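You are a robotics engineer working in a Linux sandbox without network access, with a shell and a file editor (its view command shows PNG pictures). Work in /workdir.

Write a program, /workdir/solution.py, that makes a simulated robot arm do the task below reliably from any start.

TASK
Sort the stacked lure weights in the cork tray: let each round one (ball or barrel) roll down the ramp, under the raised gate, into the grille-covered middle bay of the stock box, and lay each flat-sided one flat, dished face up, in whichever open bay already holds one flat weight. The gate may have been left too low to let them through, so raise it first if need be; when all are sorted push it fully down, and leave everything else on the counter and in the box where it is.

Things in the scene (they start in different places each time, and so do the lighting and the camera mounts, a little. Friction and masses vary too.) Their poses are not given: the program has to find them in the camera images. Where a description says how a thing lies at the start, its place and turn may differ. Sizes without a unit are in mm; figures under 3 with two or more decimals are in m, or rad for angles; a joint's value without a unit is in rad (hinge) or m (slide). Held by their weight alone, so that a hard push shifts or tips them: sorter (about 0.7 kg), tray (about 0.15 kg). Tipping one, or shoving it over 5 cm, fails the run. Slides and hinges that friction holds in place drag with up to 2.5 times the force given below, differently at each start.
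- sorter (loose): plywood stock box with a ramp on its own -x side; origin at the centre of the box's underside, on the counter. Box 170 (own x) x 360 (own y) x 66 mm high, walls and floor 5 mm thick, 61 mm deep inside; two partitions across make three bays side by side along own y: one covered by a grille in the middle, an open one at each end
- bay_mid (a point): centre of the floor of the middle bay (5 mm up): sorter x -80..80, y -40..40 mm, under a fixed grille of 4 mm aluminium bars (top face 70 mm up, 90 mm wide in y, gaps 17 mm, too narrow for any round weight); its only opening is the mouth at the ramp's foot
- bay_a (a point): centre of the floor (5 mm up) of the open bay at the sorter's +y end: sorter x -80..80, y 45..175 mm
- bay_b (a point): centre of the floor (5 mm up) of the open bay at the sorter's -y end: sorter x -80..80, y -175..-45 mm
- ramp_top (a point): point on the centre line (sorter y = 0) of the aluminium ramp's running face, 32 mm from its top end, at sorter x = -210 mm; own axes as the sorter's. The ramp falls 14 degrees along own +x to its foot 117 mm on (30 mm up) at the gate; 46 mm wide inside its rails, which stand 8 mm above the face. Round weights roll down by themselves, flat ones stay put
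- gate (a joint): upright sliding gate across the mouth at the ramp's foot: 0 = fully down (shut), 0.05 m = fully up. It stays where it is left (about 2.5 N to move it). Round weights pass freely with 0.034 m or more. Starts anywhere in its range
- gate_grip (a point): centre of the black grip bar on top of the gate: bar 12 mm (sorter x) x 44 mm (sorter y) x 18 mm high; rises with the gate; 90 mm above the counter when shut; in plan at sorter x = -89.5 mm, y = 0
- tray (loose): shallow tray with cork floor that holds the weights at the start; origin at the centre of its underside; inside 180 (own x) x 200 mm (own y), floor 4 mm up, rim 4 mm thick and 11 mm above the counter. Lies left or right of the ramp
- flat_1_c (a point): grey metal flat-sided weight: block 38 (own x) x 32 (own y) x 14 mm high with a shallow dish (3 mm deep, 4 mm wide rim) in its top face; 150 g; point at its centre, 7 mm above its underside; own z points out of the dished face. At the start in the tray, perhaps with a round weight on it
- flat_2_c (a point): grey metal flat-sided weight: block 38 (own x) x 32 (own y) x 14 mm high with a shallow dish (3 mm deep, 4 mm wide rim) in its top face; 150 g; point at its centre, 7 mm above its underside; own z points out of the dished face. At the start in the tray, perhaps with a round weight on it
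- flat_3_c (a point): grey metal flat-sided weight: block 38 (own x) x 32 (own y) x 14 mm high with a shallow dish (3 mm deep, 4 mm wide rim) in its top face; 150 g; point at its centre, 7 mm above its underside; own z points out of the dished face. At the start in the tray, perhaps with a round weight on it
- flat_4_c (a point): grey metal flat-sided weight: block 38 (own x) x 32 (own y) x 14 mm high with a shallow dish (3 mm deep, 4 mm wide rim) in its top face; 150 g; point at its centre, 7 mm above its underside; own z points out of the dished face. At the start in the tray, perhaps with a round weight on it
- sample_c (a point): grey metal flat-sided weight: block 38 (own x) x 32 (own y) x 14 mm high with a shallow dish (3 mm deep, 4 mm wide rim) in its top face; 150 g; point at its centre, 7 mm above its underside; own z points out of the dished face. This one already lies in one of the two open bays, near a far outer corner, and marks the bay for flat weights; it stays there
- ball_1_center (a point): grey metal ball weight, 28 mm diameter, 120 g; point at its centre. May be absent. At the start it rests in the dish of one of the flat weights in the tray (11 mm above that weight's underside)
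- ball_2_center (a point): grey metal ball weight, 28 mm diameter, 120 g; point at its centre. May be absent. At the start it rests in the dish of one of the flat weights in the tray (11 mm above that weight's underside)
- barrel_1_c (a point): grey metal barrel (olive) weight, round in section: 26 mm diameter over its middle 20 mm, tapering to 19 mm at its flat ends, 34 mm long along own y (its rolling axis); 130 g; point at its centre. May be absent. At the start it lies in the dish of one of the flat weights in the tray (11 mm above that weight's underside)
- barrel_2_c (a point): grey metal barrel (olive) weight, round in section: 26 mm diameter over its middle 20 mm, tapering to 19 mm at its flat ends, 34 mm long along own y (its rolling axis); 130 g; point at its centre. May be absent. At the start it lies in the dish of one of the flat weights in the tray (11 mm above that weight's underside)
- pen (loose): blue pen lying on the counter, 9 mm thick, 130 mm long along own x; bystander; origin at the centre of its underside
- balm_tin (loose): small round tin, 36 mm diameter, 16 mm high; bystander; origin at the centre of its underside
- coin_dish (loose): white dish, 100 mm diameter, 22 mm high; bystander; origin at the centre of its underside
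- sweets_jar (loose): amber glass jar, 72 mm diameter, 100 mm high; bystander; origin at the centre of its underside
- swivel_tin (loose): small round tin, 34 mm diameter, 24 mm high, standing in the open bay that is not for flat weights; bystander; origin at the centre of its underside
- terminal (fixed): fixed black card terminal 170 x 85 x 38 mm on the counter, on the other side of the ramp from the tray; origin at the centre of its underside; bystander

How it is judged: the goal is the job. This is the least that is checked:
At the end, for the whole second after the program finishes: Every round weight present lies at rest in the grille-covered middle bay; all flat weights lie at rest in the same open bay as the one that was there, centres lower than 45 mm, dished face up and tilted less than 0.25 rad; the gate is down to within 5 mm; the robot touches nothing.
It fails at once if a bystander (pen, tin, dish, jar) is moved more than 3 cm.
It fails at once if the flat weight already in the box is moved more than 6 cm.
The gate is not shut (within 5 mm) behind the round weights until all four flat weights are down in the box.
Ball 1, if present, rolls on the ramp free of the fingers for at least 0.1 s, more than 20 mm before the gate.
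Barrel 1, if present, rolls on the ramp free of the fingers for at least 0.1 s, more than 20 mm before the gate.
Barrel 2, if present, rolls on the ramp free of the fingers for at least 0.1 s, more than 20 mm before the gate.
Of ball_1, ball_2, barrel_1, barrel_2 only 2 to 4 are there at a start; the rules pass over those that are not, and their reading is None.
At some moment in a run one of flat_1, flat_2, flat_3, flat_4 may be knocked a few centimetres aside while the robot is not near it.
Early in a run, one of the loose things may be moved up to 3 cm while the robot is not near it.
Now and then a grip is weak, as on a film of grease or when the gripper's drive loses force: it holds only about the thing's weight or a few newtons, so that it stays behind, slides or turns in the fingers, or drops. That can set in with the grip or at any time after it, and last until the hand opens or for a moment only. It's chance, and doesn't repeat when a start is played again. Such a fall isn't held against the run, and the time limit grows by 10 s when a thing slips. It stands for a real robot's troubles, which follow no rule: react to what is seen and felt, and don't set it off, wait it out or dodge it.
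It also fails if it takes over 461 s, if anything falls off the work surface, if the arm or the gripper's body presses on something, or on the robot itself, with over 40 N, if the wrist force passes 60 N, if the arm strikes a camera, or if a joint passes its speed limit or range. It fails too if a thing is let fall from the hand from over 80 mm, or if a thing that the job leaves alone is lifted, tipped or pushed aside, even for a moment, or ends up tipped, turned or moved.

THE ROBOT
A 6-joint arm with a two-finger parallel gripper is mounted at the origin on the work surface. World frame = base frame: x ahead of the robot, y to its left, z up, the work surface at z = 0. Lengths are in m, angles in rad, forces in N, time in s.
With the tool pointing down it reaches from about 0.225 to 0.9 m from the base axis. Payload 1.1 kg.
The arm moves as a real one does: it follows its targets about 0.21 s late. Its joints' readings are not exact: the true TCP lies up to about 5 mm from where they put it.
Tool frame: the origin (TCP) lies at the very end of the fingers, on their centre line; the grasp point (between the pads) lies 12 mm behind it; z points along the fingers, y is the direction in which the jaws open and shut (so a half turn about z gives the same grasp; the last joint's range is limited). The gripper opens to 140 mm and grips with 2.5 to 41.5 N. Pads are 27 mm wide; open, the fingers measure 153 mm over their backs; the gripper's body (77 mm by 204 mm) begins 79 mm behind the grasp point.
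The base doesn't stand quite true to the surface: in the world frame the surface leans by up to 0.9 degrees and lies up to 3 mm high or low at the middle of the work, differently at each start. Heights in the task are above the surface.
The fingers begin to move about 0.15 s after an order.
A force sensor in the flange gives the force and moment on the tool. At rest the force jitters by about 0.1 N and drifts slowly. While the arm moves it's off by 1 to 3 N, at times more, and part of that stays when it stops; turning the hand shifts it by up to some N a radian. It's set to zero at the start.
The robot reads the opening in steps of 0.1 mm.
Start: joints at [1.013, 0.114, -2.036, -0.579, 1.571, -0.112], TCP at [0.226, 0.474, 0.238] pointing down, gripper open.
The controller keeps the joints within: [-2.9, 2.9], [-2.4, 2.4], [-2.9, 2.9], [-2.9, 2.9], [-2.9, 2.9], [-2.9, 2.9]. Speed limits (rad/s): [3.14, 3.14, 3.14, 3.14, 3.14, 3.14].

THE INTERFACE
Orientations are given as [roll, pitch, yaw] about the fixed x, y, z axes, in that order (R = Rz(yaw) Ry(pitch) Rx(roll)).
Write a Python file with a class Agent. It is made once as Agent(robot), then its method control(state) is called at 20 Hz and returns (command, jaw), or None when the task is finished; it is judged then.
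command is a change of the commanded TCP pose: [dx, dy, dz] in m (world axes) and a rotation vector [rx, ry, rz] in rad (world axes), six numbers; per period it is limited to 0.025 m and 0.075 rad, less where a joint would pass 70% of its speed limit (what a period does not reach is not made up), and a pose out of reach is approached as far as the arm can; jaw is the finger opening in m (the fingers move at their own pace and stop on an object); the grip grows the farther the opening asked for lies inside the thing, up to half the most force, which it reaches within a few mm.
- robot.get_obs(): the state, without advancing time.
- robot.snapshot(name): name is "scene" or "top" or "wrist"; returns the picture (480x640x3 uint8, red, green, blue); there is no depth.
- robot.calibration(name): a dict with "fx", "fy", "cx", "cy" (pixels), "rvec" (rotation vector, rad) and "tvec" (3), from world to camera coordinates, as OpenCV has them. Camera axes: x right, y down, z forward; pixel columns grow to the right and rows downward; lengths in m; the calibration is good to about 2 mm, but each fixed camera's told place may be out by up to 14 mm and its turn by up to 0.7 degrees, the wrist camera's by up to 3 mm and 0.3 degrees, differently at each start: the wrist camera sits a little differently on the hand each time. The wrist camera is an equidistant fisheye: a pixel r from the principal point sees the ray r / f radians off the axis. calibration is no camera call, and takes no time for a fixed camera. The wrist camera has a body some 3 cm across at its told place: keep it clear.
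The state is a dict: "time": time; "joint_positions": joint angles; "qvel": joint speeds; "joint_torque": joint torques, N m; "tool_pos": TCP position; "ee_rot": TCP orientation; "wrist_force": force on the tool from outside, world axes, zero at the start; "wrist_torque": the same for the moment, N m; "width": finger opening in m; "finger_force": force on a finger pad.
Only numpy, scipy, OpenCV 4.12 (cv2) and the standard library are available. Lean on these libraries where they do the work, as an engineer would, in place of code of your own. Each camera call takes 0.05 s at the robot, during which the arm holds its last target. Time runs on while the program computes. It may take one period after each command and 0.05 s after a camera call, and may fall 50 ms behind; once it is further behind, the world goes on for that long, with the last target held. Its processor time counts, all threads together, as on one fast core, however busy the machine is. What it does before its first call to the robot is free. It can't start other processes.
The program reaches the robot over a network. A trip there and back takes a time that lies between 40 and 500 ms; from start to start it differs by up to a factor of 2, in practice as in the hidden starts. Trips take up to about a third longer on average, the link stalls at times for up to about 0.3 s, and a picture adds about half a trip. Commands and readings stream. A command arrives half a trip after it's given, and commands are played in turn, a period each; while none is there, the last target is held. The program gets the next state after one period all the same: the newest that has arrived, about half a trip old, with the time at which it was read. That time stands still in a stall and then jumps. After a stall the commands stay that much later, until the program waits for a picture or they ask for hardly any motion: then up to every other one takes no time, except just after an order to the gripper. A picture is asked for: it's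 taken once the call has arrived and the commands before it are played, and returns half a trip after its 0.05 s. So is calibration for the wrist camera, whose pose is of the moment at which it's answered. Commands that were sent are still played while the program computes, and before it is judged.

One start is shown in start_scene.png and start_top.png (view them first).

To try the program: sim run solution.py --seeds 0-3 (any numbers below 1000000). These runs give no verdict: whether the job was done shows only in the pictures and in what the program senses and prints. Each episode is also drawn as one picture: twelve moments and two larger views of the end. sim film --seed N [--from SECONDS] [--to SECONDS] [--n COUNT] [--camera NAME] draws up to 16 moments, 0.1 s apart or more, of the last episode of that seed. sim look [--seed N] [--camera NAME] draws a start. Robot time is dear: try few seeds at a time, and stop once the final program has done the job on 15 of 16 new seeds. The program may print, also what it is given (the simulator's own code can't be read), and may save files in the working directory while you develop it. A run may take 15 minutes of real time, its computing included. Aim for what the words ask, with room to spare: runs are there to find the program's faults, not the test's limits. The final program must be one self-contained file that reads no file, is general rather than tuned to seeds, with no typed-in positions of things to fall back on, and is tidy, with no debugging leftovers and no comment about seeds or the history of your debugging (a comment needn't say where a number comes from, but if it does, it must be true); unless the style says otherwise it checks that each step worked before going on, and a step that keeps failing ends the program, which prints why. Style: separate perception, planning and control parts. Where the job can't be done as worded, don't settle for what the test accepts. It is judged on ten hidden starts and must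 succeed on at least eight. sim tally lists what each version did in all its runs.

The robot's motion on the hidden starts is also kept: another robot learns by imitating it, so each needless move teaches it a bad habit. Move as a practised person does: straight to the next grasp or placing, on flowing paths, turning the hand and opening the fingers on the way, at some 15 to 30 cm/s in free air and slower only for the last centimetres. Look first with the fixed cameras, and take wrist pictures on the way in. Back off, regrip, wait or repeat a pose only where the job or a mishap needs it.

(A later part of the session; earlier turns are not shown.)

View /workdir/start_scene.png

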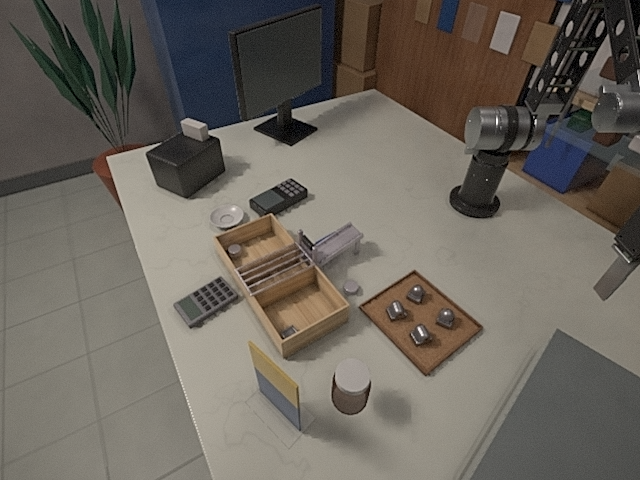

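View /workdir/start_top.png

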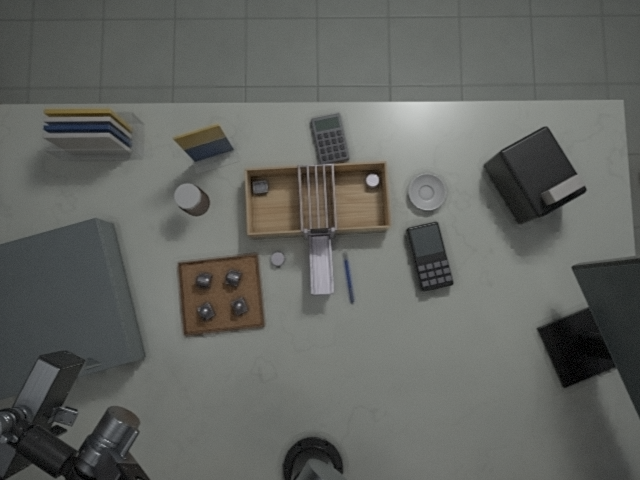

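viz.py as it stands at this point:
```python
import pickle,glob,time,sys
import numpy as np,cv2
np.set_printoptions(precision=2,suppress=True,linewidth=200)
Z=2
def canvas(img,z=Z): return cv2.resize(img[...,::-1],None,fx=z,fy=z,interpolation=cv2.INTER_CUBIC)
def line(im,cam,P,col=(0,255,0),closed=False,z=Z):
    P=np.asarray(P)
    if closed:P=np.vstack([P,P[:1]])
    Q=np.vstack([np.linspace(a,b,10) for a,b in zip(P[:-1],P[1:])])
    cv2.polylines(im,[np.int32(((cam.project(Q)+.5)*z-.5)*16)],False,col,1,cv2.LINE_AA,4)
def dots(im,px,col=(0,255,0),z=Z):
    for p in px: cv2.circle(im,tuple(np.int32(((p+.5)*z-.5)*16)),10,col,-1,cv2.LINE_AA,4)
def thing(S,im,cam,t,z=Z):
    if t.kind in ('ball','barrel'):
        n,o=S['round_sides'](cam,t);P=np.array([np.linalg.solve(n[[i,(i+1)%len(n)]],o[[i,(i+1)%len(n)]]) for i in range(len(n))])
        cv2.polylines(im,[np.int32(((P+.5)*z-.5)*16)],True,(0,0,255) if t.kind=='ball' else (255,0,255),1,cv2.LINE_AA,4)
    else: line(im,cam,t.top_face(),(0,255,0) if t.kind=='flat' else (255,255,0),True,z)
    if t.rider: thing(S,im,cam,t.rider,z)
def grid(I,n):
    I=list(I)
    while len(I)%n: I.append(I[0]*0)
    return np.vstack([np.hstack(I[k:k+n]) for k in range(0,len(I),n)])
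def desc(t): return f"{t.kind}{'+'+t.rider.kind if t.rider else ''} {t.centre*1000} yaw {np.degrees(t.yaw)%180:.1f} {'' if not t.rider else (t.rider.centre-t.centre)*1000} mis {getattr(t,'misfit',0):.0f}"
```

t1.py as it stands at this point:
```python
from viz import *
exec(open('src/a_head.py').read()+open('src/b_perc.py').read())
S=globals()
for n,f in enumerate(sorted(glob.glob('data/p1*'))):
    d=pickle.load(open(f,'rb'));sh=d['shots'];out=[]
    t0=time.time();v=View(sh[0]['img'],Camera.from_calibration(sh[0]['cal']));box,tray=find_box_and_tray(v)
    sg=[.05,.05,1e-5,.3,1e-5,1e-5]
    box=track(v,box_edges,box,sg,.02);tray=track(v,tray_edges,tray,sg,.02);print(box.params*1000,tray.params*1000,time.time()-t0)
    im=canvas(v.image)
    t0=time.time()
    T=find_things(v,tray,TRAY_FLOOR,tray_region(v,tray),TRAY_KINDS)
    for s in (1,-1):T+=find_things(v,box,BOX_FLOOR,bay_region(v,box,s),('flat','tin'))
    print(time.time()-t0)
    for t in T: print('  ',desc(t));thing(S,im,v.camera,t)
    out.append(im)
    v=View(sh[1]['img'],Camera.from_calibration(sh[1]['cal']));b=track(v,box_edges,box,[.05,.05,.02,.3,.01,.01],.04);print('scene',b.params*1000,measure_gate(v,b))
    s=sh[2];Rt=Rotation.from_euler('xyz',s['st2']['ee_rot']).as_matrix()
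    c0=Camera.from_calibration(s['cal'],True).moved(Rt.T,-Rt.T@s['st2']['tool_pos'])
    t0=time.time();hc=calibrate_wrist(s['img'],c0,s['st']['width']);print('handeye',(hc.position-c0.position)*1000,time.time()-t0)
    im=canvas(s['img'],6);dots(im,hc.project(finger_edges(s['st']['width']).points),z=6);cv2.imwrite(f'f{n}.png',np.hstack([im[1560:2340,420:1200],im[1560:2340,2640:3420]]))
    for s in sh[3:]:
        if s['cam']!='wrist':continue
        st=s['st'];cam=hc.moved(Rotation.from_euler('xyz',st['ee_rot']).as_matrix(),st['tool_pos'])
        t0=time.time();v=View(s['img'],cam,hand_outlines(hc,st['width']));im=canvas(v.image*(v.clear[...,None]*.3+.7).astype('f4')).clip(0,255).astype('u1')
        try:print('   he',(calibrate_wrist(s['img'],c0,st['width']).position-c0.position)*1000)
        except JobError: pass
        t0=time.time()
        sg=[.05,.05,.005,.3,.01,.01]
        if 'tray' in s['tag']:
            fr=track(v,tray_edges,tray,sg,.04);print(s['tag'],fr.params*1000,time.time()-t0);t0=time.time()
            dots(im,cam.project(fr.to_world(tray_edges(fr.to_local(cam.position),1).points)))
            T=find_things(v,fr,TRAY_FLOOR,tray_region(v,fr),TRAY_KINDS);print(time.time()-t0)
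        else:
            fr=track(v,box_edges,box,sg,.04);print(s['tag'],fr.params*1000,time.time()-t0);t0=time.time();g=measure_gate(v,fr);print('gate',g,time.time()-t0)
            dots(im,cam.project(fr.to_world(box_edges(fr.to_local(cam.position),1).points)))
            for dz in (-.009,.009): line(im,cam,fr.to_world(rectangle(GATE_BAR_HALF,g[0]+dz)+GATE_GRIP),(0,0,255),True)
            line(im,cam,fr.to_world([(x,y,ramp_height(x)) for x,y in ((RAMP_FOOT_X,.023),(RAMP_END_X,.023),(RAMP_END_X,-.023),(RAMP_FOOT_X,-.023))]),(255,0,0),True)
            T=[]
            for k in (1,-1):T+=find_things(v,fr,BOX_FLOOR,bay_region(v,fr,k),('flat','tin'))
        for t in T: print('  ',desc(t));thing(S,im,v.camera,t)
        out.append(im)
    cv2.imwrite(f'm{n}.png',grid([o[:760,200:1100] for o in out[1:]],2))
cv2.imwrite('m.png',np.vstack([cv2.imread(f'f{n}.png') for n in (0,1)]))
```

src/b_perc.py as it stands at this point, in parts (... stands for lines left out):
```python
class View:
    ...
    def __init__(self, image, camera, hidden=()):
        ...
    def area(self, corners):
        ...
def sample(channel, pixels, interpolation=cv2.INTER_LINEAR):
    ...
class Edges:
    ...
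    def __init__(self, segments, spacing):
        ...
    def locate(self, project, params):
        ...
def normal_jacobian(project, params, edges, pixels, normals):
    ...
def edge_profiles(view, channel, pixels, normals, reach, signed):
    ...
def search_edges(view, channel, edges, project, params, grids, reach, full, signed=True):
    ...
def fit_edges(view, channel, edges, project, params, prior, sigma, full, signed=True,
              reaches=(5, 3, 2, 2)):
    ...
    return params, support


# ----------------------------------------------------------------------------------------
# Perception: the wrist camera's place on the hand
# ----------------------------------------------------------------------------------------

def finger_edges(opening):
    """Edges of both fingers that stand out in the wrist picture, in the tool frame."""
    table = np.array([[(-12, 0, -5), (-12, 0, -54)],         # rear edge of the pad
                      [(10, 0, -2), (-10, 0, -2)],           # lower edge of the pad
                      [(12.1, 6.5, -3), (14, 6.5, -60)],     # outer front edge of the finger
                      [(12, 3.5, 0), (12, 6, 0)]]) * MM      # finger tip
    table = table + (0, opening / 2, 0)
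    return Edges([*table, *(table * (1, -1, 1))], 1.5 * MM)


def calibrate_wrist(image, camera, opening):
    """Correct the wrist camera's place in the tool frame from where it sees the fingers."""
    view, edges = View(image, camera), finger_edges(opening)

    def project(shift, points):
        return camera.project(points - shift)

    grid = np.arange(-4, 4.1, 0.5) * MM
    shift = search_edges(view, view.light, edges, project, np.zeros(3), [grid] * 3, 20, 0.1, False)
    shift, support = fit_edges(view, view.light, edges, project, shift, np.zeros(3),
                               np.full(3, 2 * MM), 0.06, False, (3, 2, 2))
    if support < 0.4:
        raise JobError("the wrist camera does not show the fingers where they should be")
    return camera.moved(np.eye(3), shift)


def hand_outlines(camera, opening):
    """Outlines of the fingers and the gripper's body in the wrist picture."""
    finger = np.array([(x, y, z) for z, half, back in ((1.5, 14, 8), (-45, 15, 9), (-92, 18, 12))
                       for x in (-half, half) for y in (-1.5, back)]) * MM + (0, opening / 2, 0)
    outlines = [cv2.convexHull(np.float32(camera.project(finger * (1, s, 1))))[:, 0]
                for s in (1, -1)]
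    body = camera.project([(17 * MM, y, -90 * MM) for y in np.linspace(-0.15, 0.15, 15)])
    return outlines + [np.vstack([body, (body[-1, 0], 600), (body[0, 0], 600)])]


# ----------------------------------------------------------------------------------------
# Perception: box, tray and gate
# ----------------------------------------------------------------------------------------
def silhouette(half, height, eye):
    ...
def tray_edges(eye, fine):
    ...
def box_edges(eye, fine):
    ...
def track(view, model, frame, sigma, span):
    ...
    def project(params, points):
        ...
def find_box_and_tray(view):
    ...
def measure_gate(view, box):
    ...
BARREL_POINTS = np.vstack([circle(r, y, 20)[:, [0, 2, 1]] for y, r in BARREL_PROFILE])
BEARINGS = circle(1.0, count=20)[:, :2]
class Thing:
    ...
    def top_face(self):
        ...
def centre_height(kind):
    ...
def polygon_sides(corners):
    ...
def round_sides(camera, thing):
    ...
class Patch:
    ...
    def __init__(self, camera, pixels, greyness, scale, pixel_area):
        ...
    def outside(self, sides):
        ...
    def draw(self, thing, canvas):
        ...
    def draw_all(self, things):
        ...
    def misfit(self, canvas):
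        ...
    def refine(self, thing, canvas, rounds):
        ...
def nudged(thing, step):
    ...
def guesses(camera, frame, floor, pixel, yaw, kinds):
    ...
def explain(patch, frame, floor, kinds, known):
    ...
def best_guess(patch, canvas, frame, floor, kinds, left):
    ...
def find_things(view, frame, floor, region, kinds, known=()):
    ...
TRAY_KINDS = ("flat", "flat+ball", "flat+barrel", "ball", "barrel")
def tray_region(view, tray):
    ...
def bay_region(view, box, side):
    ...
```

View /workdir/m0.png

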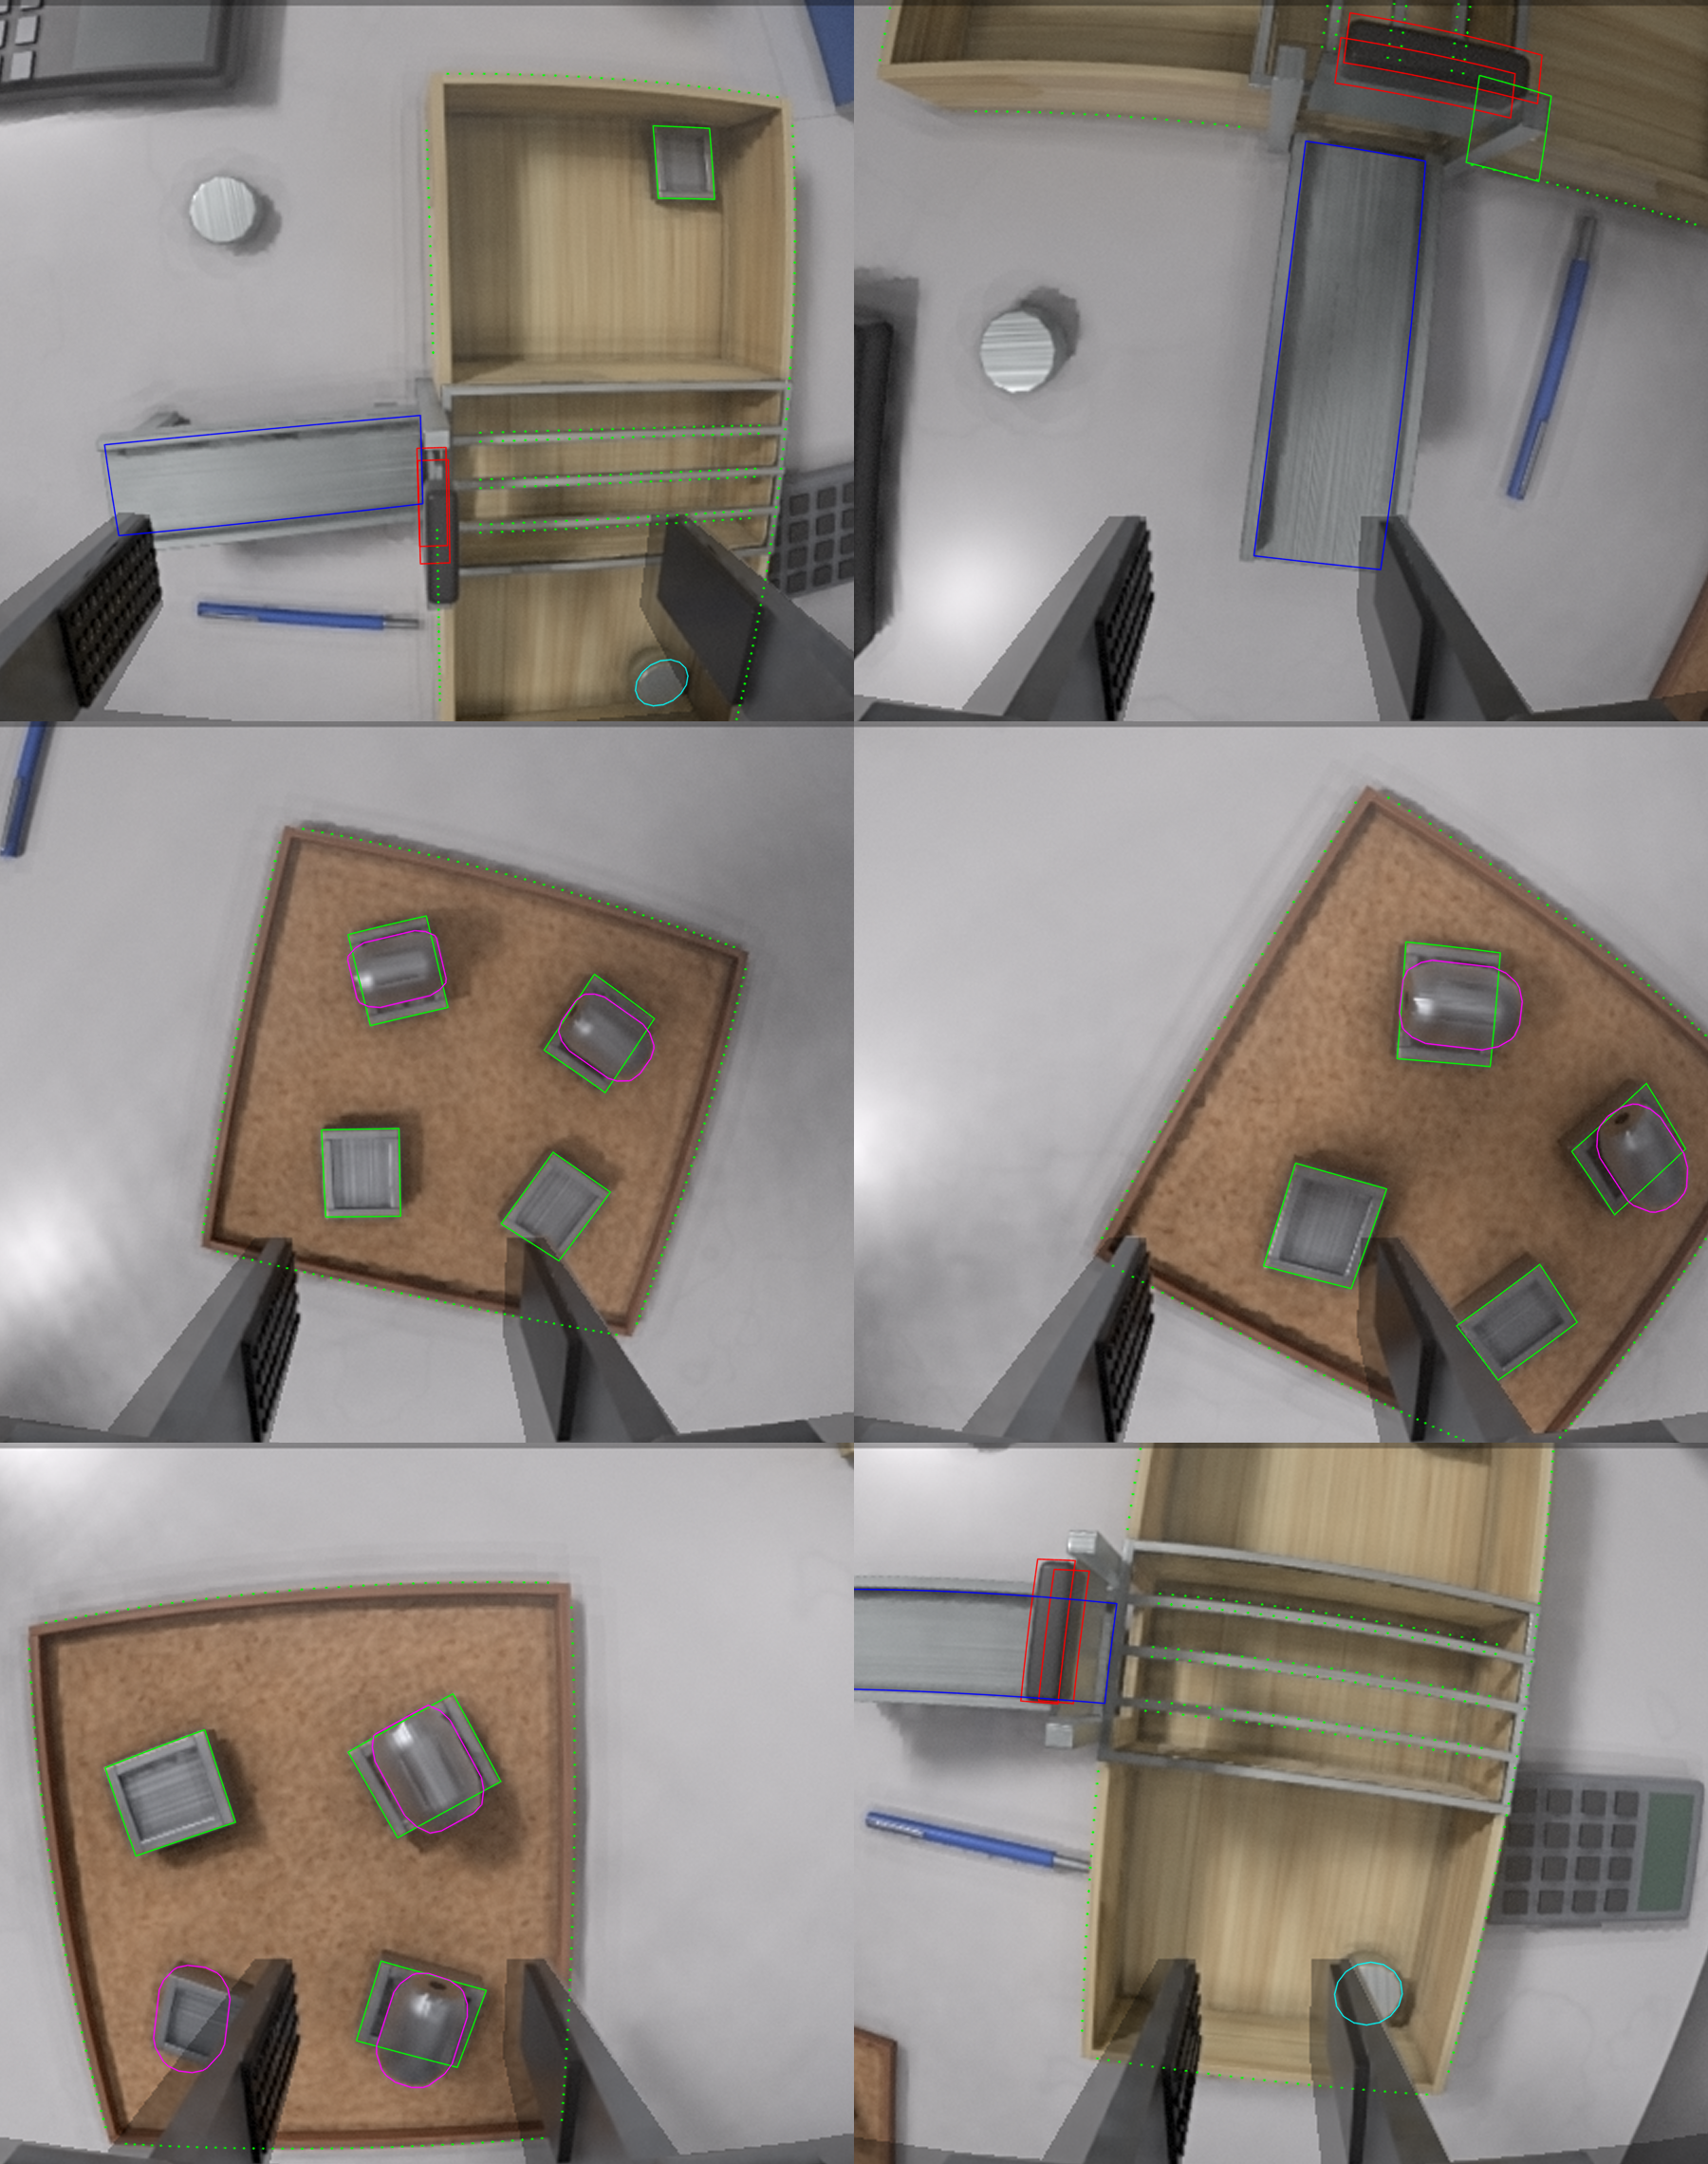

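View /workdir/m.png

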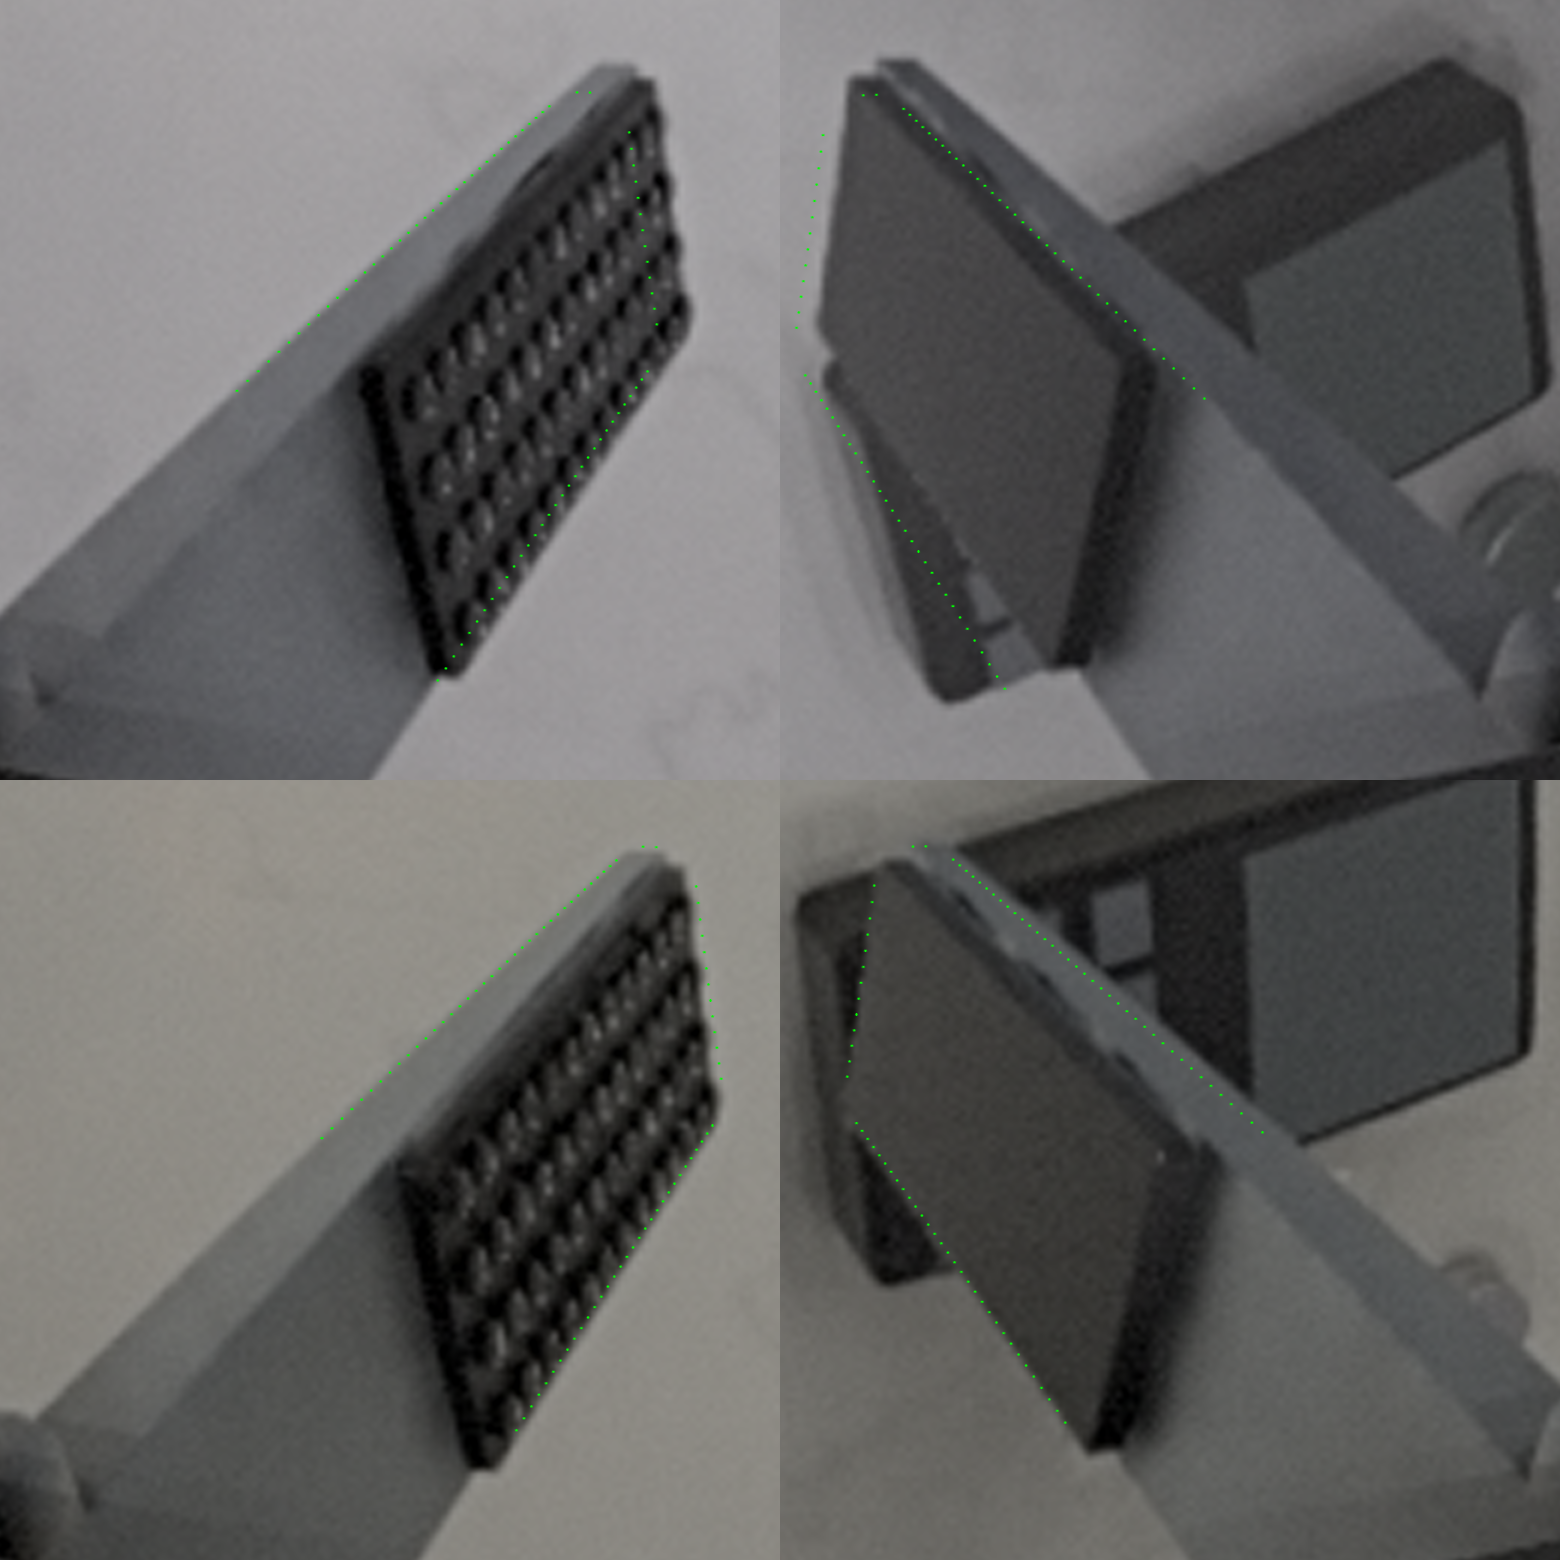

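```bash
cd /workdir; cat > t2.py <<'E'
from viz import *
exec(open('src/a_head.py').read()+open('src/b_perc.py').read())
from scipy.optimize import least_squares
def table(m,side):
    return np.array([[(m[0],m[8]*(side<0),-54),(m[1],m[8]*(side<0),-5)],[(-10,m[8]*(side<0),m[2]),(10,m[8]*(side<0),m[2])],[(m[3],6.5,-3),(m[4],6.5+m[7],-60)],[(m[3],3.8,0),(m[3],5.7,0)],
      [(m[5],3,-66),(m[5],3,-59)]])*MM
def segs(m,w):
    return [*(table(m,1)+(0,w/2,0)),*((table(m,-1)+(0,w/2,0))*(1,-1,1))[:,::-1]]
m0=np.array([-12,-12,-2,12.1,14,-14,0,0,0.])
cnt=[30,14,30,3,5]*2
def pts(m,w): return np.vstack([a+np.outer((np.arange(c)+.5)/c,b-a) for (a,b),c in zip(segs(m,w),cnt)])
def tan(m,w): return np.vstack([np.tile((b-a)/np.linalg.norm(b-a),(c,1)) for (a,b),c in zip(segs(m,w),cnt)])
sid=np.repeat(np.arange(10),cnt)
D=[]
for n,f in enumerate(sorted(glob.glob('data/p1*'))):
    d=pickle.load(open(f,'rb'));sh=d['shots'];s=sh[3];Rt=Rotation.from_euler('xyz',s['st2']['ee_rot']).as_matrix()
    c0=Camera.from_calibration(s['cal'],True).moved(Rt.T,-Rt.T@s['st2']['tool_pos'])
    for s in sh:
        if s['cam']=='wrist': D.append((n,View(s['img'],c0),s['st']['width']))
def cam(q): return replace(c0,position=c0.position+q[:3]*MM,rot=cv2.Rodrigues(q[3:]*MM)[0]@c0.rot)
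x=np.r_[m0,-.3,1.5,0,0,0,0,0,-1.3,0,0,0,0]
for reach in (3,2,2):
    obs=[]
    for n,v,w in D:
        c=cam(x[9+6*n:15+6*n]);P=pts(x,w);px=c.project(P);t=c.project(P+MM*tan(x,w))-px;t/=np.linalg.norm(t,axis=1)[:,None];nr=np.c_[t[:,1],-t[:,0]]
        o,st,_=edge_profiles(v,np.exp(v.light),px,nr,reach,True);k=st[:,1:-1].argmax(1)+1;r=np.arange(len(k));a,b,cc=st[r,k-1],st[r,k],st[r,k+1]
        f=o[k]+.5*np.clip((cc-a)/np.maximum(2*(2*b-a-cc),1e-6),-1,1);obs.append((px+f[:,None]*nr,nr,b>6))
    def res(x,full=False):
        R=[((cam(x[9+6*n:15+6*n]).project(pts(x,w))-q)*nr).sum(1)*ok for (n,v,w),(q,nr,ok) in zip(D,obs)]
        if full:return R
        return np.r_[np.concatenate(R),(x[:9]-m0)*.3,(x[1]+x[3]-.1)*20,x[9:]/np.tile([2,2,2,2,2,2],2)*.5]
    x=least_squares(res,x,loss='soft_l1',f_scale=.3).x;print(x[:9],x[9:15],x[15:])
for (n,v,w),r,o in zip(D,res(x,1),obs): print(n,round(w,3),np.array([np.median(r[(sid==i)&o[2]]) if ((sid==i)&o[2]).any() else 9 for i in range(10)]))
E
python3 t2.py
```

```text
[-12.52 -12.67  -0.78  12.77  12.96 -13.71  -0.     2.34   0.71] [ 0.43  1.14  0.29 -1.42 -0.34  1.78] [ 0.77 -2.13  0.64 -4.06  0.34  2.2 ]
[-12.5  -12.69  -0.88  12.79  12.67 -13.67  -0.     2.76   0.74] [ 0.43  1.06  0.06 -1.73 -0.06  1.64] [ 0.79 -2.24  0.48 -4.48  0.36  2.1 ]
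[-12.51 -12.68  -0.83  12.78  12.67 -13.69   0.     2.76   0.74] [ 0.43  1.06  0.13 -1.75 -0.13  1.64] [ 0.77 -2.24  0.53 -4.52  0.5   2.07]
0 0.14 [ 0.05  0.11 -0.08  0.07  0.12  0.04  0.08  0.1   0.59  0.25]
0 0.14 [ 0.05  0.05 -0.56  9.    0.15  0.01  0.13  0.11  0.75  0.21]
0 0.06 [-0.2  -0.16 -0.07 -0.05 -0.25  0.12 -0.46  0.1   0.27  0.02]
0 0.06 [-0.19 -0.13 -0.07  9.   -0.2   0.18 -0.45  0.05  9.   -0.  ]
0 0.06 [-0.23 -0.04 -0.2  -0.1  -0.2   0.15 -0.61  0.08  9.   -0.02]
0 0.06 [-0.14 -0.08 -0.23 -0.2   9.    0.25 -0.26  0.14 -0.26 -0.03]
0 0.034 [-0.26 -0.02 -0.15 -1.91 -0.27 -0.62 -0.85  0.19 -0.22 -0.29]
1 0.14 [ 0.02  9.    9.   -0.54  0.12  0.18  0.14  0.08  0.45  0.34]
1 0.14 [ 0.03  0.1  -0.18  9.    0.16  0.18  0.2   0.1  -2.04  0.29]
1 0.06 [-0.16 -0.14 -0.02 -0.13 -0.21  0.03 -0.36  0.06  0.07 -0.06]
1 0.06 [-0.11 -0.26 -0.06  9.   -0.19  0.03 -0.2   0.1   9.   -0.03]
1 0.06 [-0.07 -0.18  9.    9.   -0.17 -0.06  0.34  0.07  0.02 -0.04]
1 0.06 [-0.11 -0.13 -0.08  9.   -0.26 -0.01 -0.28  0.05 -0.01 -0.04]
1 0.034 [-0.11 -0.04 -0.04  0.22 -1.6  -0.97 -0.69  0.01  0.02 -0.22]
```

```bash
cd /workdir; python3 - <<'E'
s=open('src/b_perc.py').read()
a=s.index('def finger_edges');b=s.index('def hand_outlines')
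s=s[:a]+'''def finger_edges(opening):
    """Edges where the dark fingers stand out in the wrist picture, in the tool frame."""
    def finger(studs):
        table = [[(-12.5, -studs, -54), (-12.7, -studs, -5)],      # rear edge of the pad
                 [(-10, -studs, -0.8), (10, -studs, -0.8)],        # lower edge of the pad
                 [(12.8, 6.5, -3), (12.7, 9.3, -60)],              # outer front edge
                 [(-13.7, 3, -66), (-13.7, 3, -59)]]               # rear edge above the pad
        return np.array(table) * MM + (0, opening / 2, 0)

    return Edges([*finger(0), *(finger(-0.7) * (1, -1, 1))[:, ::-1]], 1.2 * MM)


def calibrate_wrist(image, camera, opening):
    """Correct the wrist camera's pose in the tool frame from where it sees the fingers."""
    view, edges = View(image, camera), finger_edges(opening)

    def corrected(change):
        return replace(camera, position=camera.position + change[:3],
                       rot=cv2.Rodrigues(change[3:])[0] @ camera.rot)

    def project(change, points):
        return corrected(change).project(points)

    grid = np.arange(-4.5, 4.6, 0.5) * MM
    change = search_edges(view, view.light, edges, project, np.zeros(6),
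                          [grid] * 3 + [[0]] * 3, 24, 0.08)
    change, support = fit_edges(view, view.light, edges, project, change, np.zeros(6),
                                np.repeat([2 * MM, 0.003], 3), 0.06, reaches=(3, 2, 2))
    if support < 0.4:
        raise JobError("the wrist camera does not show the fingers where they should be")
    return corrected(change)


'''+s[b:]
s=s.replace("((1.5, 14, 8), (-45, 15, 9), (-92, 18, 12))","((1.5, 14, 8), (-45, 14.5, 10), (-92, 16, 13))")
open('src/b_perc.py','w').write(s)
E
cat >> t1.py <<'E'
E
sed -i "s/^        try:print('   he'.*/        try:pass/" t1.py
sed -i "s/^            for dz in (-.009,.009)/            e=box_edges(fr.to_local(cam.position),1);px,nr=e.locate(lambda p,P:cam.project(fr.to_world(P)),0);o,ss,seen=edge_profiles(v,v.warmth,px,nr,3,True);ok=ss.max(1)>3;off=(ss**4@o)\/((ss**4).sum(1)+1e-9);gid=np.cumsum(np.r_[0,np.linalg.norm(np.diff(e.points,axis=0),axis=1)>.007]);print('   res',np.array([np.median(off[(gid==i)\&ok]) if ((gid==i)\&ok).any() else 9 for i in range(gid.max()+1)]))\n&/" t1.py
OMP_NUM_THREADS=1 python3 t1.py | grep -v "^   [ftb]"
```

```text
[661.6   19.07  -0.    62.49   0.    -0.  ] [ 362.07 -320.69   -0.    -77.89    0.     -0.  ] 0.4869413375854492
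0.15927600860595703
scene [676.36  -5.81 -21.36  68.4  -13.09   0.62] (np.float64(0.04900000000000005), np.float32(0.4273349))
handeye [2.85 3.91 2.46] 0.06516027450561523
gate90 [673.02   0.57  -7.45  67.67   2.96   2.12] 0.032212018966674805
gate (np.float64(0.055500000000000056), np.float32(0.10383447)) 0.03196859359741211
   res [ 0.23 -0.24  9.    0.16  0.18  1.29  0.81  0.74]
ramp [672.35  -2.65  -6.41  67.76   1.51   4.5 ] 0.038408517837524414
gate (np.float64(0.04750000000000005), np.float32(0.16465893)) 0.03337287902832031
   res [ 9.   -0.03 -0.08  0.06  0.02  0.02  0.62 -1.31]
tray_hi [ 369.62 -340.45   -1.76  -68.71    5.7    11.92] 0.03922104835510254
0.199509859085083
tray_lo [ 370.58 -339.44   -1.92  -68.28    3.69   11.54] 0.04594087600708008
0.23473215103149414
tray_lo2 [ 369.92 -336.95   -1.55  -69.3     5.14   13.22] 0.04613065719604492
0.23546361923217773
bay [671.88   0.93  -6.51  68.4   -1.15   3.15] 0.035565853118896484
gate (np.float64(0.04000000000000004), np.float32(0.28255266)) 0.020931005477905273
   res [ 0.09  9.   -0.35 -0.16  0.03  0.39  0.6   0.5 ]
[646.57 -24.69   0.   -78.88  -0.    -0.  ] [ 405.68 -268.41    0.     46.15   -0.      0.  ] 0.45482897758483887
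0.15538835525512695
scene [616.66 -40.19 -10.08 -66.36 -14.13   1.06] (np.float64(0.03900000000000004), np.float32(0.24355912))
handeye [ 3.26  0.21 -3.19] 0.034123897552490234
gate90 [635.18 -26.18   1.58 -61.65  15.12   2.38] 0.03925275802612305
gate (np.float64(0.03800000000000004), np.float32(0.42100188)) 0.032514333724975586
   res [ 0.1  -0.02  9.   -0.08 -0.02  0.61  0.63  0.47]
ramp [635.74 -28.     2.59 -61.72  12.64   6.62] 0.03665661811828613
gate (np.float64(0.03900000000000004), np.float32(0.2886679)) 0.03249764442443848
   res [ 9.   -0.16 -0.16  0.14  0.14  0.5   0.53  0.15]
tray_hi [ 398.81 -270.89    2.68   61.9     9.48    5.31] 0.036572933197021484
0.13921356201171875
tray_lo [ 399.43 -270.45    2.14   62.3    13.96    6.59] 0.0334320068359375
0.17293429374694824
tray_lo2 [ 398.2  -269.2     3.18   62.33    9.78    7.65] 0.04074501991271973
0.2637803554534912
bay [632.6  -27.78  -0.3  -52.66 -17.64   4.72] 0.027352094650268555
gate (np.float64(0.04000000000000004), np.float32(0.33164534)) 0.02507472038269043
   res [-0.82  9.   -0.12  0.17 -0.04  0.27  0.61  0.59]
```

```bash
cd /workdir; python3 - <<'E'
s=open('src/b_perc.py').read()
s=s.replace("""    change = search_edges(view, view.light, edges, project, np.zeros(6),
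                          [grid] * 3 + [[0]] * 3, 24, 0.08)
    change, support = fit_edges(view, view.light, edges, project, change, np.zeros(6),
                                np.repeat([2 * MM, 0.003], 3), 0.06, reaches=(3, 2, 2))""",
"""    brightness = cv2.exp(view.light - np.median(view.light[:380:8, ::8]))
    change = search_edges(view, brightness, edges, project, np.zeros(6),
                          [grid] * 3 + [[0]] * 3, 24, 0.25)
    change, support = fit_edges(view, brightness, edges, project, change, np.zeros(6),
                                np.repeat([2 * MM, 0.003], 3), 0.06, reaches=(3, 2, 2))""")
open('src/b_perc.py','w').write(s)
E
cat > t3.py <<'E'
from viz import *
exec(open('src/a_head.py').read()+open('src/b_perc.py').read())
for n,f in enumerate(sorted(glob.glob('data/p1*'))):
    d=pickle.load(open(f,'rb'));sh=d['shots'];s=sh[3];Rt=Rotation.from_euler('xyz',s['st2']['ee_rot']).as_matrix()
    c0=Camera.from_calibration(s['cal'],True).moved(Rt.T,-Rt.T@s['st2']['tool_pos'])
    for s in sh:
        if s['cam']=='wrist':
            hc=calibrate_wrist(s['img'],c0,s['st']['width']);print(n,s['tag'],(hc.position-c0.position)*1000,cv2.Rodrigues(hc.rot@c0.rot.T)[0].ravel()*1000,hc.project([0,0,0]))
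E
python3 t3.py
```

```text
0 start [0.36 1.07 0.35] [-1.73  0.41  1.79] [315.85 295.06]
0 gate90 [0.37 1.09 0.32] [-1.92  0.26  2.2 ] [315.82 295.  ]
0 ramp [ 0.59  0.82 -0.32] [-1.56 -0.67 -1.31] [315.92 294.54]
0 tray_hi [ 0.57  0.84 -0.09] [-1.81 -0.73 -1.01] [315.85 294.66]
0 tray_lo [0.58 0.82 0.02] [-1.73 -1.02 -1.14] [315.89 294.66]
0 tray_lo2 [ 0.34  1.02 -0.39] [-0.65  0.07 -0.93] [315.9 294.3]
0 bay [ 0.72  1.09 -1.81] [ 0.29  0.43 -0.11] [316.2  293.98]
1 start [ 2.99  0.   -2.96] [ 0.71 -0.07 -2.37] [318.07 296.89]
1 gate90 [ 0.77 -1.74  0.83] [-2.65  0.32  3.72] [321.42 296.13]
1 ramp [ 0.96 -2.14 -0.26] [-2.43 -0.03  0.11] [321.67 295.46]
1 tray_hi [ 0.95 -2.11 -0.24] [-2.43 -0.06  0.33] [321.66 295.45]
1 tray_lo [ 1.   -1.97 -0.25] [-1.53 -0.02  0.54] [321.71 295.55]
1 tray_lo2 [ 0.8  -1.98 -0.56] [-1.44  0.57  0.19] [321.7  295.17]
1 bay [ 1.19 -1.91 -1.61] [-1.41 -0.31  1.68] [321.76 294.68]
```

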